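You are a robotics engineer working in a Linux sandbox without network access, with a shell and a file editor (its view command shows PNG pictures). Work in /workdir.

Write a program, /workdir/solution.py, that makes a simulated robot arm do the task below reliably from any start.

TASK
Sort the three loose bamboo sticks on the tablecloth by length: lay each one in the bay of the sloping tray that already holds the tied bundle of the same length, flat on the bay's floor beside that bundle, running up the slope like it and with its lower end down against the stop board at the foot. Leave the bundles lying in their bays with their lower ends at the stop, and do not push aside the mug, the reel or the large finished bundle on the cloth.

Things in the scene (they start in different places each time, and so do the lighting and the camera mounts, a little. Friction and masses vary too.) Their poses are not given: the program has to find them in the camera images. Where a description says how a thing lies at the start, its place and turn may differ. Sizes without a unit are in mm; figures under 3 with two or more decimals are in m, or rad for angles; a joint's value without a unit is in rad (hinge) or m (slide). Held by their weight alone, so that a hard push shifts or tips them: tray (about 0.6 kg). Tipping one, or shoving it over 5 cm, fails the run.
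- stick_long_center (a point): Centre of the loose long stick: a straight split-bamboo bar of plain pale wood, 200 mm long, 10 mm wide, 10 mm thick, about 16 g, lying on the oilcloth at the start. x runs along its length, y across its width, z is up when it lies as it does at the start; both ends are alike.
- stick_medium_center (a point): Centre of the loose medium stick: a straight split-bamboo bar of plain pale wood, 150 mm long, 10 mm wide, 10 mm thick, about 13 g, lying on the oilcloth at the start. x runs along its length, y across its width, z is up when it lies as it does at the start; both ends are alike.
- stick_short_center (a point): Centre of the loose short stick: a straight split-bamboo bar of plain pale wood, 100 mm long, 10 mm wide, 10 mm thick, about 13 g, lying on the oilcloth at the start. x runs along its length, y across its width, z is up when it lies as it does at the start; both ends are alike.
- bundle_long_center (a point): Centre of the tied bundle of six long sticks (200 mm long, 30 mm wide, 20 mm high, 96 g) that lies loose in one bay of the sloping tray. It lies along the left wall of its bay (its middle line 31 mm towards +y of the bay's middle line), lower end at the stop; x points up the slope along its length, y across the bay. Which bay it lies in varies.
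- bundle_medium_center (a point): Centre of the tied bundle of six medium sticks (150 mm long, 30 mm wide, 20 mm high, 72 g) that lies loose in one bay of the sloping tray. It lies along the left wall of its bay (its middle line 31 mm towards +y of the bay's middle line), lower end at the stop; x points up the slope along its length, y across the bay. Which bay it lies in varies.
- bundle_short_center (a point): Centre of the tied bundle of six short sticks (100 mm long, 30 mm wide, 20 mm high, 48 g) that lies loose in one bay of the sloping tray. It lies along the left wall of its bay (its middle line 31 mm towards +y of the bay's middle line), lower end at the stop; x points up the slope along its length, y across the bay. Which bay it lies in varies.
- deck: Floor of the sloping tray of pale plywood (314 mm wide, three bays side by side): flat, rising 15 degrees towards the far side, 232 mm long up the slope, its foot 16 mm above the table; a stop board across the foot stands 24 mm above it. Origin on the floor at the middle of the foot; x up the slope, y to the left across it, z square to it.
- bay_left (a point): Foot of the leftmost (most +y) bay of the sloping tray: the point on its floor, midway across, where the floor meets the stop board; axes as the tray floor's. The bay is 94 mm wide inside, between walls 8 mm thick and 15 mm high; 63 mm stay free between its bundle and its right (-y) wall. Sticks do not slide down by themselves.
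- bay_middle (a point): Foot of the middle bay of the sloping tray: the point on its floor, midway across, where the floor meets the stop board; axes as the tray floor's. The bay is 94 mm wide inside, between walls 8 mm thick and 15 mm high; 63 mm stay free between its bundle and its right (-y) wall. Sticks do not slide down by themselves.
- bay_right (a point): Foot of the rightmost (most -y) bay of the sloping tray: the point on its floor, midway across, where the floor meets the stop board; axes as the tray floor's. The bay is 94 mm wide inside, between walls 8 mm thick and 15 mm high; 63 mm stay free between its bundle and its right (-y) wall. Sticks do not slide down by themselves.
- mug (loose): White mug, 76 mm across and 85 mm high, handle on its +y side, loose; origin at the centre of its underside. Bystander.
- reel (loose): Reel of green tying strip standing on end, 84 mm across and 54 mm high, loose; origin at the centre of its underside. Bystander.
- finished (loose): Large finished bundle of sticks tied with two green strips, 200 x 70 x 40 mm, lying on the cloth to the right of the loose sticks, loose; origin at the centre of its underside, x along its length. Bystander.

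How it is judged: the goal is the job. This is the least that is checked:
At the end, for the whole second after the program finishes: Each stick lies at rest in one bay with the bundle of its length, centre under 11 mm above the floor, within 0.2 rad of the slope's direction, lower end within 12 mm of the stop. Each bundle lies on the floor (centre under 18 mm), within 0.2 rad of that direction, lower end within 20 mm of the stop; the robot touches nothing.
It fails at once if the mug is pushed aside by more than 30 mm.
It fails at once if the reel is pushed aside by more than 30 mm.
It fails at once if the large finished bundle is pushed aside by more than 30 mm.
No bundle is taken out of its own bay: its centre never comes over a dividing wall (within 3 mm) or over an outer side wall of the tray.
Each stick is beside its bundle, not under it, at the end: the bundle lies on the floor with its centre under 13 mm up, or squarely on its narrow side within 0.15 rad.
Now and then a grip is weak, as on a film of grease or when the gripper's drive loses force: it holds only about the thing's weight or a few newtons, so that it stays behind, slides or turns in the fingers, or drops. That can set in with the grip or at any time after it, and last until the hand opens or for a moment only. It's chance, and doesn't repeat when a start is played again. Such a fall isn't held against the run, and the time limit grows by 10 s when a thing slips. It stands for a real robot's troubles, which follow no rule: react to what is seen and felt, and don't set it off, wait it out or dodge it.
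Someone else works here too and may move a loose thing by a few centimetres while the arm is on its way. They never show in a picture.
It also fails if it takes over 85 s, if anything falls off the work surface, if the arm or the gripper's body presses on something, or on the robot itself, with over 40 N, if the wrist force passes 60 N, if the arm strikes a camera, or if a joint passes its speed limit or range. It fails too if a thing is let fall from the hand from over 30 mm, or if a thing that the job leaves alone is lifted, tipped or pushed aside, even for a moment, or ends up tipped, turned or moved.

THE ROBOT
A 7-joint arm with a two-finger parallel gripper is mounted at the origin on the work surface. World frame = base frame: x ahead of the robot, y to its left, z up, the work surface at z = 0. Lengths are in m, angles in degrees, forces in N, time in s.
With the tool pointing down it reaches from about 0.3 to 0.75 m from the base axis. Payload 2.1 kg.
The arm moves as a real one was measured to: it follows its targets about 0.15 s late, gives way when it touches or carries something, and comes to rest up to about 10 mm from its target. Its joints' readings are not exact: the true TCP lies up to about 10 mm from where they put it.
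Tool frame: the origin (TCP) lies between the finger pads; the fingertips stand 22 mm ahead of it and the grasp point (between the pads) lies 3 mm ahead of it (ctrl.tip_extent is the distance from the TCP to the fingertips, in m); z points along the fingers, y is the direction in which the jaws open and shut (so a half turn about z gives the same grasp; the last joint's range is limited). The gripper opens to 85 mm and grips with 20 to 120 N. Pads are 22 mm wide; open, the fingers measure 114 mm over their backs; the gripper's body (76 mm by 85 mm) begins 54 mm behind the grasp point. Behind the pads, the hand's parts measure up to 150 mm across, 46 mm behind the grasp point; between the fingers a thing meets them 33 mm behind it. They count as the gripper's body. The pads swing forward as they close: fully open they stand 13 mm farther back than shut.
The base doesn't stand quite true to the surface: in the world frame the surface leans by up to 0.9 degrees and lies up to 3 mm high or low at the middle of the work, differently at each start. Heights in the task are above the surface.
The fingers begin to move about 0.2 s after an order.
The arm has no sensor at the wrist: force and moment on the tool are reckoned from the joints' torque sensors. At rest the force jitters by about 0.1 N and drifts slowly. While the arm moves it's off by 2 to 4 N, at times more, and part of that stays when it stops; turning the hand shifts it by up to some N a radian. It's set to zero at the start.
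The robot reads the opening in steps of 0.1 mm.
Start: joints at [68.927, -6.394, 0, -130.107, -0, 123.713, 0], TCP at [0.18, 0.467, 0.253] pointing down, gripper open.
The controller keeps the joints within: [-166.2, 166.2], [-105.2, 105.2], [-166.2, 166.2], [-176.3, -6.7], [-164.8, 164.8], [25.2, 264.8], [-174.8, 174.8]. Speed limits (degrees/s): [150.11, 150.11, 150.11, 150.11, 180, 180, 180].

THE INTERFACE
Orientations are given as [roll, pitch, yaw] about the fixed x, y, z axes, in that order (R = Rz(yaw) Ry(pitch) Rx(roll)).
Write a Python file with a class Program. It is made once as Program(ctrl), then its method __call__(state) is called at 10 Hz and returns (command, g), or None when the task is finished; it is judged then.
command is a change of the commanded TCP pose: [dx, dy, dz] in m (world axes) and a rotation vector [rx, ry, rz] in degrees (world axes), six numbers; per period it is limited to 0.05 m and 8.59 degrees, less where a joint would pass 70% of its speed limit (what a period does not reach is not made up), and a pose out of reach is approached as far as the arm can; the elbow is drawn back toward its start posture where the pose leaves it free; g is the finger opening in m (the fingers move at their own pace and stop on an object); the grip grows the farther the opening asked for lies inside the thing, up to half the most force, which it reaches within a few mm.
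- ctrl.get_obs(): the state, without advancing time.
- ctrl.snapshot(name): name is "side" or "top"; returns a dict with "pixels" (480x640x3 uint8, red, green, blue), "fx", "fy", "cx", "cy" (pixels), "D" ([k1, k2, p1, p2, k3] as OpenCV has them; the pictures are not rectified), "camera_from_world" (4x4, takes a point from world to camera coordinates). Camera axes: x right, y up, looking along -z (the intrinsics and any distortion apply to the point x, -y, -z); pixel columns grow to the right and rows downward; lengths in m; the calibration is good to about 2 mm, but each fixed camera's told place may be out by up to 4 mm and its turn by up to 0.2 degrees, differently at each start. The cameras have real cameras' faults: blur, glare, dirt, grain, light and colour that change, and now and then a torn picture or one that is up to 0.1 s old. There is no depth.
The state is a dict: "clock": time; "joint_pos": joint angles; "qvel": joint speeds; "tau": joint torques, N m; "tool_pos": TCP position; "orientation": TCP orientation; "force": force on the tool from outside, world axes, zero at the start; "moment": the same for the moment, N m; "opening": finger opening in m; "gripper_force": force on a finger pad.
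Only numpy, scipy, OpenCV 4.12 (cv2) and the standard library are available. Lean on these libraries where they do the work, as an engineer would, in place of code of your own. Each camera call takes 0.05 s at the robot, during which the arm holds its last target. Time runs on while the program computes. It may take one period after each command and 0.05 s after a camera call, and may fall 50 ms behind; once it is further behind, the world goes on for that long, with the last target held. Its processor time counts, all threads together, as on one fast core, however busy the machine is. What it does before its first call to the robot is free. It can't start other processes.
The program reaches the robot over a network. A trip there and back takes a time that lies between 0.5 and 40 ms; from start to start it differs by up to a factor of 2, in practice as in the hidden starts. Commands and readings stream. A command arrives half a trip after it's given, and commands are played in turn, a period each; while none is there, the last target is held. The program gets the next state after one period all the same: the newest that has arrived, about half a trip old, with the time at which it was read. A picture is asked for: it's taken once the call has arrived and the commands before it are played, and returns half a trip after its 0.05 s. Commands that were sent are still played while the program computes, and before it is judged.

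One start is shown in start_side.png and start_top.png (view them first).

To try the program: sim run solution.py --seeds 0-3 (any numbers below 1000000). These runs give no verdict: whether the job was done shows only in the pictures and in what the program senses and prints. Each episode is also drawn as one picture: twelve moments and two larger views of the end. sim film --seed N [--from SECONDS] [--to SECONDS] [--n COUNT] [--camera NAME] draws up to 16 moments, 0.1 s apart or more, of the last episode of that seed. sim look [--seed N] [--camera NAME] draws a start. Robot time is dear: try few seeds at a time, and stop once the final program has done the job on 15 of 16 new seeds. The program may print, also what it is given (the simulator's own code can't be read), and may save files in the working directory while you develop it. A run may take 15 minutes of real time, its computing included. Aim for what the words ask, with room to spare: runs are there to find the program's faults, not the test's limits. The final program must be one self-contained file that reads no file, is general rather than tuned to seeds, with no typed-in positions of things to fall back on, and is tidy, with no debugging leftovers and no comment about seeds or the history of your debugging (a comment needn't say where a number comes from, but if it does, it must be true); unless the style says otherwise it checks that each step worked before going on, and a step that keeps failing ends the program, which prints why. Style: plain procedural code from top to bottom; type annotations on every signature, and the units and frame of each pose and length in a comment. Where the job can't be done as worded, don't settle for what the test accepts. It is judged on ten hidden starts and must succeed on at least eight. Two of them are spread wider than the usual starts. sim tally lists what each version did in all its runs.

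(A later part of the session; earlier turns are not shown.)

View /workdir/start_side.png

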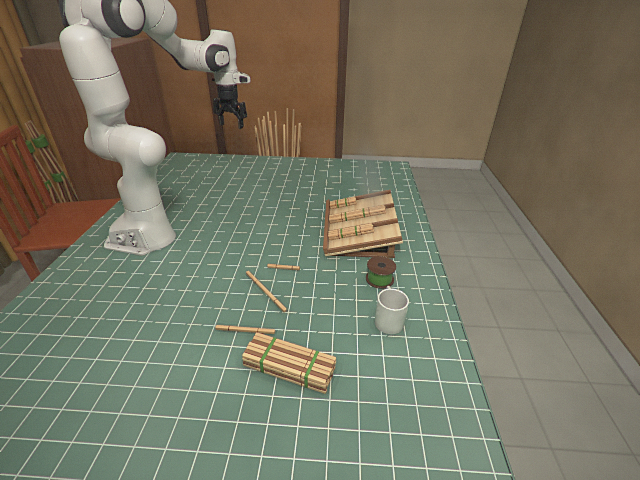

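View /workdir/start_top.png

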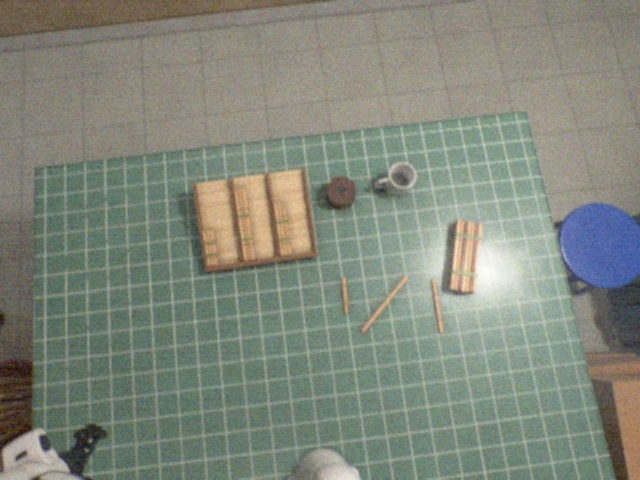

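```bash
cd /workdir; sed -i 's/^T=.008/T=.012/; /^import matplotlib/,$d' t2.py; cat >> t2.py <<'E'
for k in (0,1):
  res={0:[],1:[],2:[]}
  for ab in out2:
    z=ab[k]
    for y in (.133,.031,-.071):
        c=int((.19-y)*1000); pr=(z[:,c-8:c+8,0]-z[:,c-8:c+8,1]).mean(1)[::-1]; x=np.arange(300)-39
        d=gaussian_filter1d(pr,3,order=2)
        L=max((100,150,200),key=lambda L:d[int(.3*L)+39]+d[int(.62*L)+39])
        f=lambda v,a:int(x[a+39-8+np.argmax(v[a+39-8:a+39+8])])
        lum=-gaussian_filter1d(z[:,c-8:c+8].mean((1,2))[::-1],2,order=1)
        res[L//50-2].append((f(d,int(.3*L)),f(d,int(.62*L)),f(abs(lum),L)))
  for v in res.values(): print(k,len(v),np.median(v,0),np.std(v,0).round(1))
E
python3 t2.py
cat > probe.py <<'E'
import numpy as np, pickle
from scipy.spatial.transform import Rotation as Rot
class Program:
    def __init__(s, ctrl):
        s.c=ctrl; s.g=s.run(); s.log=[]; s.pics=[]
    def __call__(s, st):
        s.st=st
        r=next(s.g,None)
        if r is None: pickle.dump((s.log,s.pics),open('/workdir/data/probe.pkl','wb'))
        return r
    def step(s,p,R,tag):
        d=np.r_[p-s.p,(R*s.R.inv()).as_rotvec(degrees=True)]; s.p=p.copy(); s.R=R
        s.log.append((tag,s.st,p.copy(),R.as_quat(),s.o))
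        yield d,s.o
    def move(s,p,R,T,tag,hold=0):
        p0=s.p.copy();R0=s.R;rv=(R*R0.inv()).as_rotvec();n=int(T*10)
        for i in range(1,n+1+hold):
            u=min(i/n,1);u=u*u*(3-2*u)
            yield from s.step(p0+(np.array(p)-p0)*u,Rot.from_rotvec(rv*u)*R0,tag)
    def run(s):
        s.p=s.st['tool_pos'].copy(); s.R=Rot.from_euler('xyz',s.st['orientation'],degrees=True); s.o=.04
        D=Rot.from_euler('xyz',[180,0,0],degrees=True)
        c=np.array([.3795,-.1435]); yaw=Rot.from_euler('z',49,degrees=True)
        yield from s.move([*c,.13],yaw*D,2.5,'go',10)
        s.pics.append([s.c.snapshot(n) for n in ('top','side')])
        yield from s.move([*c,.045],yaw*D,1,'down',5)
        f0=s.st['force'][2]
        for i in range(40):
            yield from s.step(s.p-[0,0,.0015],s.R,'touch')
            if s.st['force'][2]-f0>9: break
        yield from s.move(s.p,s.R,.5,'hold')
        for i in range(10):
            yield from s.step(s.p+[0,0,.001],s.R,'back')
        for o in (.016,.012,.0105,.010,.0095,.009,.008,.006,.0,.008,.009,.0095,.01,.0):
            s.o=o; yield from s.move(s.p,s.R,.5,'grip')
        yield from s.move([*c,.13],yaw*D,1,'up')
        Rt=Rot.from_euler('yz',[-15,-8.1],degrees=True)
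        for y in (.14,.24,.34):
            yield from s.move([.36,y,.10],Rt*D,1.5,'insp',6)
            s.pics.append([s.c.snapshot(n) for n in ('top','side')])
        for y in (.34,.24,.14):
            yield from s.move([.58,y-.01,.15],Rt*D,1.5,'over',6)
            s.pics.append([s.c.snapshot(n) for n in ('top','side')])
        for i in range(30):
            yield from s.step(s.p+Rt.apply([-.001,0,0]),s.R,'slide')
E
sim run probe.py --seeds 0; python3 - <<'E'
import pickle,numpy as np,cv2
from scipy.spatial.transform import Rotation as Rot
np.set_printoptions(precision=1,suppress=True,linewidth=200)
log,pics=pickle.load(open('data/probe.pkl','rb'))
for k,(tag,st,p,q,o) in enumerate(log):
    if tag in('insp','over') and k%4: continue
    if tag=='grip' and log[k+1][4]==o: continue
    R=Rot.from_euler('xyz',st['orientation'],degrees=True)
    print(tag,round(st['clock'],2),(st['tool_pos']*1e3),(p-st['tool_pos'])*1e3,(Rot.from_quat(q)*R.inv()).as_rotvec(degrees=True),st['force'],round(o*1e3,1),round(st['opening']*1e3,1),round(st['gripper_force'],1))
cv2.imwrite('o.png',np.vstack([np.hstack([cv2.resize(p[k]['pixels'][100:400,120:440,::-1],None,fx=1.6,fy=1.6) for p in pp]) for pp in (pics[:4],pics[3:]) for k in (0,1)]))
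E
```

View /workdir/o.png

```text
[ 0.511  0.26  -0.143] [ 0.001 -0.005 -0.001] [0.75 0.45 1.13 0.39]  [-0.9 -1.4] [ 0.4  0.4  0.3  0.3  0.1  0.  -0.2 -0.4  0.4  0.3  0.2  0.2] 0.12
[0.502 0.179 0.135] [-0.    -0.001 -0.002] [0.75 0.4  1.55 0.43]  [1.1 1.5] [ 0.2  0.3  0.2  0.1  0.1  0.  -0.1 -0.3  0.2  0.1  0.3  0.3] 0.09
[ 0.433  0.266 -0.063] [ 0.004 -0.003 -0.007] [0.64 0.52 1.14 0.56]  [-0.4 -0.9] [ 0.3  0.3  0.4  0.5 -2.2 -2.2  0.5  0.2  0.5  0.1  0.1  0.6] 0.12
[0.438 0.27  0.028] [ 0.003 -0.006  0.004] [ 0.32 -0.18  0.28 -0.17]  [0.9 1.3] [-0.2 -0.2 -0.2 -0.4 -0.1  0.1  0.1  0.3 -0.1 -0.2 -0.2 -0.1] 0.11
[ 0.43   0.269 -0.131] [ 0.003 -0.005 -0.006] [ 0.47 -0.12  0.5  -0.11]  [ 0.2 -0.9] [ 0.3  0.5  0.5  0.6  0.1  0.1 -0.1 -0.5  0.2  0.4  0.7  0.6] 0.13
[ 0.584  0.161 -0.122] [ 0.003 -0.006 -0.002] [0.64 0.63 0.89 0.59]  [-0.6 -0.9] [-0.1 -0.1 -0.   0.1  0.   0.   0.   0.   0.2 -0.2 -0.1  0. ] 0.12
[ 0.472  0.137 -0.077] [ 0.002 -0.005 -0.   ] [0.47 0.15 0.6  0.17]  [-0.2 -1.4] [-0.  -0.  -0.  -0.   0.   0.  -0.1  0.   0.6  0.6 -0.8 -0.7] 0.13
[ 0.519  0.279 -0.033] [ 0.003 -0.001 -0.033] [0.53 0.35 0.64 0.39]  [ 1.  -0.8] [ 0.1  0.1  0.   0.   0.1  0.  -0.1 -0.3  0.2  0.1  0.1 -0.1] 0.15
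[0.415 0.17  0.083] [ 0.004 -0.005 -0.002] [0.36 0.5  0.46 0.48]  [-0.4  0.9] [ 0.   0.   0.1  0.2  0.2  0.1 -0.2 -0.2 -0.   0.1  0.1  0.2] 0.09
[0.493 0.241 0.087] [ 0.006 -0.004  0.005] [0.81 0.54 1.37 0.56]  [-2.8  0.4] [ 0.2  0.1 -0.2 -0.3  0.2  0.1 -0.  -0.2  0.1 -0.2  0.  -0.1] 0.17
0 10 [30.5 62.  99.5] [1.  1.1 3.2]
0 10 [ 45.5  94.  149. ] [0.9 0.6 2. ]
0 10 [ 60. 125. 199.] [0.9 0.6 2.8]
1 10 [30.  62.5 99. ] [1.2 1.  1.3]
1 10 [ 45.   93.  149.5] [1.1 0.9 1.2]
1 10 [ 60. 124. 199.] [2.6 1.2 0.7]
seed 0: ran (34.0 s)
  peaks (forces smoothed over 0.04 s; joint_speed as a share of its limit): {'wrist_N': 11.2, 'joint_speed': 0.56}
seed 0 drawn, picture: /workdir/pics/film_11_0.png
1 run
go 0.0 [179.6 466.1 253. ] [ 0.9 -2.8 -0.6] [ 0.  -0.  -0.1] [0. 0. 0.] 40.0 85.4 0.0
go 0.1 [179.6 466.1 253. ] [  3.6 -11.1  -2.2] [ 0.  -0.  -0.4] [ 0.1 -0.1  0.1] 40.0 85.4 0.0
go 0.2 [179.6 465.7 252.6] [  7.9 -23.8  -4.5] [ 0.  -0.  -0.8] [-1.3  0.4  0.1] 40.0 85.4 0.0
go 0.3 [181.1 462.7 250.2] [ 12.2 -38.5  -5.6] [ 0.3 -0.2 -1.1] [-2.4 -1.1  0.9] 40.0 74.3 0.0
go 0.4 [185.1 454.5 245.5] [ 15.3 -51.9  -5.3] [ 0.9 -0.5 -1. ] [-0.7  1.1  0.4] 40.0 60.3 0.0
go 0.5 [191.2 440.1 240.9] [ 17.4 -62.6  -5.8] [ 1.5 -0.9 -1. ] [-0.4  1.1 -1.2] 40.0 45.3 0.0
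go 0.6 [198.5 420.2 237.1] [ 19.3 -70.8  -7.6] [ 1.9 -1.3 -1.1] [-0.2  0.9 -1.1] 40.0 40.0 0.0
go 0.7 [207.  396.  233.4] [ 20.9 -77.3 -10.2] [ 2.3 -1.6 -1.2] [-1.   1.6 -1.4] 40.0 40.0 0.0
go 0.8 [216.3 368.5 228.8] [ 22.3 -82.6 -12.2] [ 2.4 -1.8 -1.4] [-0.2  1.8 -0.8] 40.0 40.0 0.0
go 0.9 [226.4 338.1 223. ] [ 23.5 -86.6 -13.3] [ 2.5 -2.  -1.5] [ 0.2  2.1 -1.4] 40.0 40.0 0.0
go 1.0 [237.1 305.3 216.5] [ 24.5 -89.4 -14. ] [ 2.5 -2.2 -1.5] [-0.9  1.5 -1.2] 40.0 40.0 0.0
go 1.1 [248.2 270.6 209.7] [ 25.3 -91.1 -14.5] [ 2.5 -2.3 -1.6] [-0.   1.4 -1.3] 40.0 40.0 0.0
go 1.2 [259.5 234.7 202.8] [ 26.1 -91.7 -15. ] [ 2.3 -2.5 -1.6] [ 1.   1.5 -1.5] 40.0 40.0 0.0
go 1.3 [270.6 197.9 195.9] [ 26.8 -91.2 -15.5] [ 2.1 -2.6 -1.6] [-0.9  1.2 -0.4] 40.0 40.0 0.0
go 1.4 [281.6 160.8 189.2] [ 27.5 -89.8 -15.9] [ 1.8 -2.6 -1.5] [ 0.1  2.7 -1.2] 40.0 40.0 0.0
go 1.5 [292.4 124.1 182.7] [ 28.  -87.5 -16.4] [ 1.4 -2.4 -1.4] [ 0.2  2.5 -0.9] 40.0 40.0 0.0
go 1.6 [303.   88.2 176.4] [ 28.2 -84.4 -16.7] [ 1.  -2.2 -1.3] [ 1.   1.9 -2. ] 40.0 40.0 0.0
go 1.7 [312.8  53.9 171.3] [ 28.5 -80.8 -17.8] [ 0.5 -1.8 -1.2] [-0.7 -0.3 -0.7] 40.0 40.0 0.0
go 1.8 [321.3  22.1 166.8] [ 29.2 -77.1 -18.9] [-0.2 -1.2 -1.1] [ 1.  -1.1 -0.7] 40.0 40.0 0.0
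go 1.9 [329.   -7.3 161.5] [ 29.7 -72.8 -18.7] [-0.9 -0.6 -0.9] [ 0.8 -0.9 -0.6] 40.0 40.0 0.0
go 2.0 [337.5 -34.8 156.7] [ 28.3 -66.9 -18.2] [-1.4 -0.1 -0.6] [-0.6  0.9 -2.2] 40.0 40.0 0.0
go 2.1 [346.5 -61.3 151.9] [ 25.1 -58.  -17. ] [-1.4  0.2 -0.5] [-0.2 -0.1 -1.4] 40.0 40.0 0.0
go 2.2 [354.5 -86.1 146.9] [ 21.4 -46.3 -14.7] [-0.8  0.3 -0.4] [-0.4  1.5 -0.5] 40.0 40.0 0.0
go 2.3 [ 361.3 -106.1  142.3] [ 17.3 -34.5 -11.7] [-0.5  0.3 -0.2] [ 0.   1.4 -0.7] 40.0 40.0 0.0
go 2.4 [ 367.  -121.5  138.4] [ 12.5 -22.   -8.4] [-0.4  0.1  0.1] [ 0.4  0.5 -1.7] 40.0 40.0 0.0
go 2.5 [ 371.5 -132.6  135.2] [  8.  -10.9  -5.2] [-0.2 -0.1  0.4] [ 1.5 -0.6 -2.3] 40.0 40.0 0.0
go 2.6 [ 374.1 -139.5  132.4] [ 5.4 -4.  -2.4] [-0.1 -0.4  0.5] [ 1.8 -0.1 -1.1] 40.0 40.0 0.0
go 2.7 [ 375.2 -141.8  130.7] [ 4.3 -1.7 -0.7] [-0.  -0.6  0.5] [ 1.1 -0.3 -1.2] 40.0 40.0 0.0
go 2.8 [ 375.7 -141.   130.4] [ 3.8 -2.5 -0.4] [ 0.  -0.7  0.5] [ 0.8 -0.2 -1.2] 40.0 40.0 0.0
go 2.9 [ 376.1 -140.2  131. ] [ 3.4 -3.3 -1. ] [-0.  -0.6  0.4] [ 1.1 -0.4 -0.9] 40.0 40.0 0.0
go 3.0 [ 376.3 -140.4  131.7] [ 3.2 -3.1 -1.7] [-0.  -0.6  0.4] [ 1.6  0.  -1.1] 40.0 40.0 0.0
go 3.1 [ 376.3 -140.8  132.2] [ 3.2 -2.7 -2.2] [-0.  -0.6  0.5] [ 2.5  0.3 -1.5] 40.0 40.0 0.0
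go 3.2 [ 376.2 -141.   132.3] [ 3.3 -2.5 -2.3] [-0.  -0.6  0.5] [ 2.4 -0.3 -1.6] 40.0 40.0 0.0
go 3.3 [ 376.  -141.   132.3] [ 3.5 -2.5 -2.3] [-0.  -0.7  0.4] [ 2.3 -0.1 -1.4] 40.0 40.0 0.0
go 3.4 [ 375.9 -140.9  132.2] [ 3.6 -2.6 -2.2] [ 0.  -0.7  0.4] [ 1.9 -0.3 -1.1] 40.0 40.0 0.0
down 3.5 [ 375.9 -141.   132.2] [ 3.6 -2.5 -4.5] [ 0.  -0.7  0.4] [ 1.5  0.1 -0.9] 40.0 40.0 0.0
down 3.72 [ 375.8 -141.3  132. ] [  3.7  -2.2 -10.9] [ 0.1 -0.8  0.4] [ 1.3  0.1 -1.5] 40.0 40.0 0.0
down 3.82 [ 375.9 -141.4  131.6] [  3.6  -2.1 -19.9] [ 0.1 -0.8  0.5] [ 1.7 -0.5 -0.8] 40.0 40.0 0.0
down 3.92 [ 376.1 -141.3  129.2] [  3.4  -2.2 -29.1] [ 0.  -0.7  0.5] [0.9 0.4 0.1] 40.0 40.0 0.0
down 4.02 [ 375.6 -140.8  122.8] [  3.9  -2.7 -35.3] [-0.1 -0.7  0.5] [0.4 1.9 1. ] 40.0 40.0 0.0
down 4.12 [ 374.8 -140.1  112.7] [  4.7  -3.4 -37.8] [-0.2 -0.7  0.5] [ 2.  -0.9  0.4] 40.0 40.0 0.0
down 4.22 [ 374.2 -139.6  100.4] [  5.3  -3.9 -37.1] [-0.2 -0.8  0.5] [2.5 0.4 0.2] 40.0 40.0 0.0
down 4.32 [ 374.  -139.5   87.4] [  5.5  -4.  -33.6] [-0.3 -0.9  0.5] [ 0.1  0.6 -1.6] 40.0 40.0 0.0
down 4.42 [ 374.1 -139.5   74.6] [  5.4  -4.  -27.2] [-0.2 -0.9  0.5] [ 0.7  0.7 -1. ] 40.0 40.0 0.0
down 4.52 [ 373.7 -139.4   62.8] [  5.8  -4.1 -17.8] [-0.2 -1.   0.5] [ 0.6 -0.9  0.8] 40.0 40.0 0.0
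down 4.62 [ 373.2 -139.4   53.2] [ 6.3 -4.1 -8.2] [-0.1 -1.   0.5] [-1.1  0.1 -0.3] 40.0 40.0 0.0
down 4.72 [ 373.2 -139.6   47.1] [ 6.3 -3.9 -2.1] [-0.  -1.   0.4] [0.8 0.3 0.4] 40.0 40.0 0.0
down 4.82 [ 374.1 -140.2   45. ] [ 5.4 -3.3 -0. ] [ 0.  -1.   0.4] [ 0.5 -0.2 -0.8] 40.0 40.0 0.0
down 4.92 [ 375.2 -140.6   45.3] [ 4.3 -2.9 -0.3] [ 0.  -0.9  0.4] [ 0.6  0.2 -0.7] 40.0 40.0 0.0
down 5.02 [ 375.8 -140.9   45.5] [ 3.7 -2.6 -0.5] [-0.  -0.8  0.5] [-0.4  0.2 -1.6] 40.0 40.0 0.0
touch 5.12 [ 375.8 -140.8   45.4] [ 3.7 -2.7 -1.9] [-0.1 -0.8  0.5] [-0.3 -0.2 -1.2] 40.0 40.0 0.0
touch 5.22 [ 375.7 -140.6   45.2] [ 3.8 -2.9 -3.2] [-0.2 -0.8  0.6] [-0.6 -0.7 -0.4] 40.0 40.0 0.0
touch 5.32 [ 375.7 -140.3   45.1] [ 3.8 -3.2 -4.6] [-0.2 -0.8  0.6] [-0.1 -0.5 -1.1] 40.0 40.0 0.0
touch 5.42 [ 375.9 -140.2   45. ] [ 3.6 -3.3 -6. ] [-0.3 -0.8  0.6] [-0.3 -0.5 -0.6] 40.0 40.0 0.0
touch 5.52 [ 375.9 -140.1   44.5] [ 3.6 -3.4 -7. ] [-0.3 -0.8  0.6] [ 0.2 -1.1 -0.6] 40.0 40.0 0.0
touch 5.62 [ 375.8 -140.1   43.3] [ 3.7 -3.4 -7.3] [-0.3 -0.8  0.6] [-0.4 -0.5 -0.3] 40.0 40.0 0.0
touch 5.72 [ 375.5 -140.1   41.7] [ 4.  -3.4 -7.2] [-0.3 -0.8  0.6] [ 1.5 -1.3 -0.8] 40.0 40.0 0.0
touch 5.82 [ 375.3 -140.1   39.9] [ 4.2 -3.4 -6.9] [-0.3 -0.8  0.6] [ 0.5  0.4 -0.6] 40.0 40.0 0.0
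touch 5.92 [ 375.1 -140.1   38.3] [ 4.4 -3.4 -6.8] [-0.2 -0.8  0.6] [ 1.5 -1.  -0.3] 40.0 40.0 0.0
touch 6.02 [ 375.  -140.1   36.8] [ 4.5 -3.4 -6.8] [-0.2 -0.8  0.6] [ 1.2  0.3 -0.5] 40.0 40.0 0.0
touch 6.12 [ 374.9 -140.1   35.4] [ 4.6 -3.4 -6.9] [-0.2 -0.8  0.6] [ 1.1  0.9 -1.3] 40.0 40.0 0.0
touch 6.22 [ 374.7 -140.1   34. ] [ 4.8 -3.4 -7. ] [-0.2 -0.8  0.6] [ 2.3 -0.4 -0.8] 40.0 40.0 0.0
touch 6.32 [ 374.6 -140.1   32.5] [ 4.9 -3.4 -7. ] [-0.2 -0.8  0.6] [ 1.6  0.7 -0.5] 40.0 40.0 0.0
touch 6.42 [ 374.4 -140.    31.1] [ 5.1 -3.5 -7.1] [-0.2 -0.8  0.6] [ 1.4 -0.  -0.1] 40.0 40.0 0.0
touch 6.52 [ 374.4 -140.    29.6] [ 5.1 -3.5 -7.1] [-0.1 -0.8  0.5] [1.3 0.1 0.3] 40.0 40.0 0.0
touch 6.62 [ 375.1 -140.3   29.2] [ 4.4 -3.2 -8.2] [-0.1 -0.7  0.6] [0.5 0.5 1.8] 40.0 40.0 0.6
touch 6.72 [ 375.3 -140.5   29.1] [ 4.2 -3.  -9.6] [-0.1 -0.6  0.6] [-0.2  1.2  4. ] 40.0 40.0 2.0
touch 6.82 [ 375.7 -140.6   29. ] [  3.8  -2.9 -11. ] [-0.2 -0.5  0.7] [-1.7  1.2  5.9] 40.0 40.0 3.2
hold 6.92 [ 376.  -140.8   28.9] [  3.5  -2.7 -10.9] [-0.2 -0.4  0.7] [-2.2  1.8  8.2] 40.0 40.0 4.1
hold 7.02 [ 376.4 -140.9   28.8] [  3.1  -2.6 -10.8] [-0.2 -0.3  0.7] [-2.9  1.3  9.1] 40.0 40.0 5.0
hold 7.12 [ 376.7 -141.1   28.8] [  2.8  -2.4 -10.8] [-0.2 -0.2  0.8] [-3.1  1.5  9.3] 40.0 40.0 4.9
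hold 7.22 [ 376.8 -141.1   28.8] [  2.7  -2.4 -10.8] [-0.2 -0.2  0.8] [-2.9  1.7  9.5] 40.0 40.0 4.9
hold 7.32 [ 376.8 -141.1   28.8] [  2.7  -2.4 -10.8] [-0.2 -0.1  0.8] [-2.6  1.1  9.4] 40.0 40.0 5.0
back 7.42 [ 376.9 -141.2   28.8] [ 2.6 -2.3 -9.8] [-0.3 -0.1  0.8] [-2.7  0.8  9.4] 40.0 40.0 5.1
back 7.52 [ 377.  -141.2   28.8] [ 2.5 -2.3 -8.8] [-0.3 -0.1  0.9] [-2.1  0.9  9.6] 40.0 40.0 5.2
back 7.62 [ 377.  -141.2   28.8] [ 2.5 -2.3 -7.8] [-0.3 -0.1  0.9] [-2.   1.2  9.9] 40.0 40.0 5.4
back 7.72 [ 377.1 -141.2   28.8] [ 2.4 -2.3 -6.8] [-0.3 -0.   0.9] [-1.6  1.3  9.3] 40.0 40.0 5.2
back 7.82 [ 377.2 -141.3   28.8] [ 2.3 -2.2 -5.8] [-0.4 -0.   0.9] [-1.1  1.1  8. ] 40.0 40.0 4.5
back 7.92 [ 377.3 -141.3   28.9] [ 2.2 -2.2 -4.9] [-0.4 -0.   1. ] [-0.5  1.2  6.9] 40.0 40.0 3.9
back 8.02 [ 377.4 -141.3   28.9] [ 2.1 -2.2 -3.9] [-0.4  0.   0.9] [-0.3  0.7  5.7] 40.0 40.0 3.3
back 8.12 [ 377.5 -141.4   28.9] [ 2.  -2.1 -2.9] [-0.4  0.   0.9] [0.2 0.9 4.7] 40.0 40.0 2.8
back 8.22 [ 377.6 -141.4   29. ] [ 1.9 -2.1 -2. ] [-0.4  0.   0.8] [0.2 0.7 3.9] 40.0 40.0 2.2
back 8.32 [ 377.7 -141.5   29. ] [ 1.8 -2.  -1. ] [-0.4  0.   0.7] [0.1 0.5 3.2] 40.0 40.0 1.7
grip 8.82 [ 379.6 -142.7   30. ] [-0.1 -0.8 -2. ] [-0.3  0.2  0.3] [ 0.7  0.8 -0.8] 16.0 16.2 0.0
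grip 9.32 [ 379.9 -141.7   29.9] [-0.4 -1.8 -1.9] [-0.3  0.2  0. ] [ 0.1 -0.6  0.5] 12.0 12.0 0.0
grip 9.82 [ 379.8 -141.8   29.8] [-0.3 -1.7 -1.8] [-0.3  0.2 -0.2] [ 0.3 -1.3  0.2] 10.5 10.5 0.0
grip 10.32 [ 379.8 -141.8   29.8] [-0.3 -1.7 -1.8] [-0.3  0.2 -0.2] [ 0.2 -1.6  0.6] 10.0 10.0 0.0
grip 10.82 [ 379.8 -141.8   29.7] [-0.3 -1.7 -1.7] [-0.3  0.2 -0.2] [ 0.3 -1.5  0.7] 9.5 9.5 0.0
grip 11.32 [ 379.8 -141.8   29.7] [-0.3 -1.7 -1.7] [-0.3  0.2 -0.2] [ 0.1 -1.5  0.5] 9.0 9.0 0.0
grip 11.82 [ 379.7 -141.8   29.7] [-0.2 -1.7 -1.7] [-0.3  0.2 -0.2] [ 0.2 -1.4  0.4] 8.0 8.0 0.0
grip 12.32 [ 379.7 -141.8   29.7] [-0.2 -1.7 -1.7] [-0.3  0.2 -0.2] [ 0.3 -1.3  0.3] 6.0 6.0 0.0
grip 12.82 [ 379.7 -141.8   29.7] [-0.2 -1.7 -1.7] [-0.3  0.2 -0.2] [ 0.4 -1.2  0.3] 0.0 0.0 0.0
grip 13.32 [ 379.7 -141.8   29.7] [-0.2 -1.7 -1.7] [-0.3  0.2 -0.2] [ 0.5 -1.4  0.5] 8.0 8.0 0.0
grip 13.82 [ 379.7 -141.8   29.7] [-0.2 -1.7 -1.7] [-0.3  0.2 -0.2] [ 0.5 -1.4  0.4] 9.0 9.0 0.0
grip 14.32 [ 379.7 -141.8   29.7] [-0.2 -1.7 -1.7] [-0.3  0.2 -0.2] [ 0.3 -1.3  0.5] 9.5 9.5 0.0
grip 14.82 [ 379.7 -141.8   29.7] [-0.2 -1.7 -1.7] [-0.3  0.1 -0.2] [ 0.3 -1.4  0.4] 10.0 10.0 0.0
up 15.42 [ 379.7 -141.8   29.7] [-0.2 -1.7  1.2] [-0.3  0.1 -0.2] [ 0.1 -1.5  0.5] 0.0 0.0 0.0
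up 15.52 [ 379.7 -141.8   29.7] [-0.2 -1.7  9. ] [-0.3  0.1 -0.2] [ 0.1 -1.5  0.5] 0.0 0.0 0.0
up 15.62 [ 379.7 -141.8   29.7] [-0.2 -1.7 20.4] [-0.3  0.1 -0.2] [ 0.4 -1.5  0.6] 0.0 0.0 0.0
up 15.72 [ 380.3 -141.9   30.2] [-0.8 -1.6 33.7] [-0.3  0.2 -0.3] [ 1.1 -0.2 -0.2] 0.0 0.0 0.0
up 15.82 [ 383.2 -142.8   34.6] [-3.7 -0.7 44.4] [-0.1  0.6 -0.3] [-0.5  0.  -2.6] 0.0 0.0 0.0
up 15.92 [ 386.1 -143.4   44.7] [-6.6 -0.1 49.4] [-0.1  0.9 -0.3] [ 1.   1.8 -2.8] 0.0 0.0 0.0
up 16.02 [ 388.3 -143.6   59.8] [-8.8  0.1 48.2] [-0.2  1.1 -0.3] [ 1.  -0.4 -1.7] 0.0 0.0 0.0
up 16.12 [ 389.3 -143.6   77.1] [-9.8  0.1 42.2] [-0.3  1.2 -0.3] [-0.1  0.  -1. ] 0.0 0.0 0.0
up 16.22 [ 389.1 -143.2   94.1] [-9.6 -0.3 33. ] [-0.4  1.3 -0.3] [0.2 0.5 0.4] 0.0 0.0 0.0
up 16.32 [ 388.2 -142.7  108.6] [-8.7 -0.8 21.4] [-0.5  1.3 -0.3] [-0.7 -0.2  0.4] 0.0 0.0 0.0
insp 16.52 [ 385.9 -141.7  126. ] [-7.4 12.   2.5] [-0.3  0.6 -3.1] [ 2.1 -0.4 -1.4] 0.0 0.0 0.0
insp 16.92 [ 378.8 -108.1  119.3] [-6.2 64.4  0.2] [  0.8  -5.  -14.5] [ 2.4 -2.3 -1. ] 0.0 0.0 0.0
insp 17.32 [371.5   0.6 108.9] [-6.5 65.9 -1.1] [  1.2  -6.1 -18.2] [ 1.6 -2.7 -0.5] 0.0 0.0 0.0
insp 17.72 [359.7 107.9 101.8] [ 0.5 28.5 -1.4] [  0.7  -3.8 -11.5] [ 3.1 -1.4  0.4] 0.0 0.0 0.0
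insp 18.12 [353.7 143.1  96.9] [ 6.3 -3.1  3.1] [-0.2 -1.4 -1.2] [ 4.3 -3.6  1. ] 0.0 0.0 0.0
insp 18.52 [355.6 140.4  97. ] [4.4 0.9 3. ] [-0.3 -1.3 -0.2] [ 3.4 -5.7  0.8] 0.0 0.0 0.0
insp 19.03 [355.9 147.5  97.9] [ 4.1 18.4  2.1] [-0.3 -1.1 -0.4] [ 4.4 -5.9  0.5] 0.0 0.0 0.0
insp 19.43 [357.2 179.8 101.5] [ 2.8 25.  -1.5] [-0.2  0.4 -0.7] [ 3.7 -4.4  0.4] 0.0 0.0 0.0
insp 19.83 [357.6 217.8 102.2] [ 2.4 17.3 -2.2] [-0.3  1.  -0.9] [ 3.3 -4.5  0.1] 0.0 0.0 0.0
insp 20.23 [358.7 238.6 101.5] [ 1.3  1.4 -1.5] [-0.2  0.9 -0.7] [ 2.9 -4.8  0.2] 0.0 0.0 0.0
insp 20.63 [360.  238.7 100.4] [-0.   1.3 -0.4] [-0.2  0.8 -0.5] [ 4.2 -4.5 -0.4] 0.0 0.0 0.0
insp 21.15 [360.1 241.3 100.3] [-0.1 16.3 -0.3] [-0.3  0.8 -0.5] [ 3.5 -5.1  1.1] 0.0 0.0 0.0
insp 21.55 [359.1 267.1 102.6] [ 0.9 27.9 -2.6] [ 0.   1.2 -0.9] [ 4.4 -4.6 -0.3] 0.0 0.0 0.0
insp 21.95 [358.2 307.7 104.6] [ 1.8 21.9 -4.6] [-0.7  0.7 -0.7] [ 2.7 -4.1 -0.1] 0.0 0.0 0.0
insp 22.35 [356.7 336.1 102. ] [ 3.3  3.9 -2. ] [-0.9 -0.2 -0.6] [ 3.5 -4.1  1.1] 0.0 0.0 0.0
insp 22.75 [359.2 338.2  98.6] [0.8 1.8 1.4] [-0.3 -0.  -0.7] [ 3.9 -4.2 -0.3] 0.0 0.0 0.0
over 23.26 [360.6 339.1  96.2] [22.3 -0.1  9. ] [-0.1 -0.1  0.2] [ 1.7 -3.9  1.4] 0.0 0.0 0.0
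over 23.66 [407.6 333.6 115.4] [51.4  1.9  7.1] [-0.8  1.3  0.6] [ 2.3 -5.3  0.9] 0.0 0.0 0.0
over 24.06 [490.2 327.6 136.3] [51.2  4.2  5. ] [-0.9  1.7  0.7] [ 2.3 -5.2 -1.2] 0.0 0.0 0.0
over 24.46 [561.6 325.2 149.9] [18.4  4.8  0.1] [-0.8  1.5  0.6] [ 1.4 -4.1 -0.7] 0.0 0.0 0.0
over 24.86 [579.4 328.7 149.9] [0.6 1.3 0.1] [-0.6  1.   0.3] [ 1.7 -4.   1. ] 0.0 0.0 0.0
over 25.37 [579.7 329.  148.6] [ 0.3 -3.8  1.4] [-0.3  0.7  0.4] [ 2.3 -4.1  0.2] 0.0 0.0 0.0
over 25.77 [584.6 316.9 146.2] [ -4.6 -22.1   3.8] [0.1 0.3 0.6] [ 2.5 -3.   3. ] 0.0 0.0 0.0
over 26.17 [585.3 279.7 144.7] [ -5.3 -23.8   5.3] [ 1.3 -0.6  0.9] [ 3.  -3.8 -0.4] 0.0 0.0 0.0
over 26.57 [584.  242.9 145. ] [ -4.  -11.6   5. ] [ 1.4 -0.6  0.9] [ 2.7 -4.1  0.2] 0.0 0.0 0.0
over 26.97 [582.3 229.1 145.6] [-2.3  0.9  4.4] [ 1.2 -0.6  0.8] [ 3.  -4.5  0.1] 0.0 0.0 0.0
over 27.37 [582.5 228.6 145.5] [-2.5  0.2  4.5] [ 1.  -0.7  0.7] [ 4.2 -4.1 -0.6] 0.0 0.0 0.0
over 27.88 [583.2 221.7 144.8] [ -3.2 -17.6   5.2] [ 1.1 -0.7  0.8] [ 2.5 -2.3  0.7] 0.0 0.0 0.0
over 28.27 [583.5 189.3 144.8] [ -3.5 -24.1   5.2] [ 1.4 -0.8  0.9] [ 2.3 -3.8  1.3] 0.0 0.0 0.0
over 28.68 [583.2 150.1 144.9] [ -3.2 -15.3   5.1] [ 1.3 -0.9  0.9] [ 3.7 -1.9  0.2] 0.0 0.0 0.0
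over 29.07 [582.1 129.7 145.2] [-2.1  0.3  4.8] [ 1.1 -0.9  0.8] [ 3.6 -4.2  0.3] 0.0 0.0 0.0
over 29.48 [581.8 129.5 145.3] [-1.8  0.5  4.7] [ 1.1 -0.9  0.7] [ 3.5 -4.7  0.1] 0.0 0.0 0.0
slide 29.57 [581.8 129.5 145.3] [-2.8  0.7  4.4] [ 1.1 -0.9  0.7] [ 3.1 -4.5  0.2] 0.0 0.0 0.0
slide 29.79 [581.8 129.5 145.3] [-3.7  0.8  4.2] [ 1.1 -0.9  0.7] [ 3.4 -4.4  0. ] 0.0 0.0 0.0
slide 29.89 [581.6 129.5 145.1] [-4.4  0.9  4.1] [ 1.1 -0.9  0.7] [ 3.  -3.8  0.1] 0.0 0.0 0.0
slide 29.99 [580.9 129.4 144.7] [-4.7  1.2  4.3] [ 1.1 -0.9  0.7] [ 3.5 -4.   0.7] 0.0 0.0 0.0
slide 30.09 [580.  129.3 144.2] [-4.8  1.4  4.5] [ 1.1 -1.   0.6] [ 4.  -4.9  0.8] 0.0 0.0 0.0
slide 30.19 [579.1 129.2 144. ] [-4.9  1.7  4.5] [ 1.  -1.   0.6] [ 4.4 -4.   1. ] 0.0 0.0 0.0
slide 30.29 [578.2 129.  143.8] [-4.9  1.9  4.4] [ 1.  -1.   0.6] [ 4.3 -4.   1.3] 0.0 0.0 0.0
slide 30.39 [577.3 128.9 143.6] [-4.9  2.2  4.4] [ 1.  -1.   0.6] [ 5.1 -3.7  0.2] 0.0 0.0 0.0
slide 30.49 [576.4 128.8 143.3] [-5.   2.4  4.4] [ 1.  -1.   0.6] [ 5.7 -3.9  1. ] 0.0 0.0 0.0
slide 30.59 [575.5 128.7 143. ] [-5.1  2.7  4.4] [ 0.9 -1.   0.6] [ 5.2 -4.1  1.1] 0.0 0.0 0.0
slide 30.69 [574.6 128.6 142.7] [-5.1  2.9  4.4] [ 0.9 -1.   0.6] [ 4.8 -4.   1.5] 0.0 0.0 0.0
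slide 30.79 [573.7 128.7 142.5] [-5.1  2.9  4.4] [ 0.9 -1.   0.5] [ 4.7 -3.9  2. ] 0.0 0.0 0.0
slide 30.89 [572.7 128.9 142.2] [-5.1  2.8  4.4] [ 0.9 -1.   0.5] [ 4.1 -4.8  2.9] 0.0 0.0 0.0
slide 30.99 [571.7 129.2 141.9] [-5.1  2.7  4.4] [ 0.9 -1.   0.4] [ 4.1 -4.8  1.9] 0.0 0.0 0.0
slide 31.09 [570.7 129.4 141.7] [-5.   2.6  4.4] [ 0.9 -1.   0.4] [ 3.8 -4.7  1.8] 0.0 0.0 0.0
slide 31.19 [569.7 129.6 141.4] [-5.   2.6  4.4] [ 0.8 -1.1  0.3] [ 4.9 -4.5  1.4] 0.0 0.0 0.0
slide 31.29 [568.7 129.7 141.1] [-5.   2.6  4.5] [ 0.8 -1.1  0.3] [ 5.3 -4.9  0.3] 0.0 0.0 0.0
slide 31.39 [567.7 129.9 140.9] [-5.   2.5  4.5] [ 0.8 -1.1  0.3] [ 5.1 -4.3  0.8] 0.0 0.0 0.0
slide 31.49 [566.8 130.1 140.6] [-4.9  2.5  4.5] [ 0.8 -1.1  0.2] [ 4.7 -4.6  0.8] 0.0 0.0 0.0
slide 31.59 [565.8 130.3 140.3] [-4.9  2.4  4.5] [ 0.8 -1.1  0.2] [ 3.8 -4.6  1. ] 0.0 0.0 0.0
slide 31.69 [564.8 130.5 140.1] [-4.9  2.4  4.5] [ 0.8 -1.1  0.1] [ 4.5 -4.1  0.7] 0.0 0.0 0.0
slide 31.79 [563.8 130.7 139.8] [-4.9  2.3  4.5] [ 0.8 -1.1  0.1] [ 4.1 -4.4  1.6] 0.0 0.0 0.0
slide 31.89 [562.8 130.9 139.5] [-4.8  2.3  4.5] [ 0.7 -1.2  0.1] [ 4.9 -4.9  1.3] 0.0 0.0 0.0
slide 31.99 [561.9 131.  139.3] [-4.8  2.2  4.5] [ 0.7 -1.2  0. ] [ 5.1 -4.3  1. ] 0.0 0.0 0.0
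slide 32.09 [560.9 131.2 139. ] [-4.8  2.2  4.5] [ 0.7 -1.2 -0. ] [ 4.8 -4.2  1.1] 0.0 0.0 0.0
slide 32.19 [559.9 131.4 138.7] [-4.8  2.1  4.5] [ 0.7 -1.2 -0.1] [ 4.3 -4.5  1.3] 0.0 0.0 0.0
slide 32.29 [558.9 131.6 138.5] [-4.7  2.1  4.6] [ 0.7 -1.2 -0.1] [ 4.  -4.   1.5] 0.0 0.0 0.0
slide 32.39 [558.  131.8 138.2] [-4.7  2.   4.6] [ 0.7 -1.2 -0.2] [ 4.  -3.3  1.4] 0.0 0.0 0.0
slide 32.49 [557.  131.9 137.9] [-4.7  2.   4.6] [ 0.6 -1.2 -0.2] [ 3.3 -3.5  0.1] 0.0 0.0 0.0
slide 32.59 [556.  132.1 137.7] [-4.7  2.   4.6] [ 0.6 -1.3 -0.2] [ 4.1 -5.3  0.5] 0.0 0.0 0.0
```

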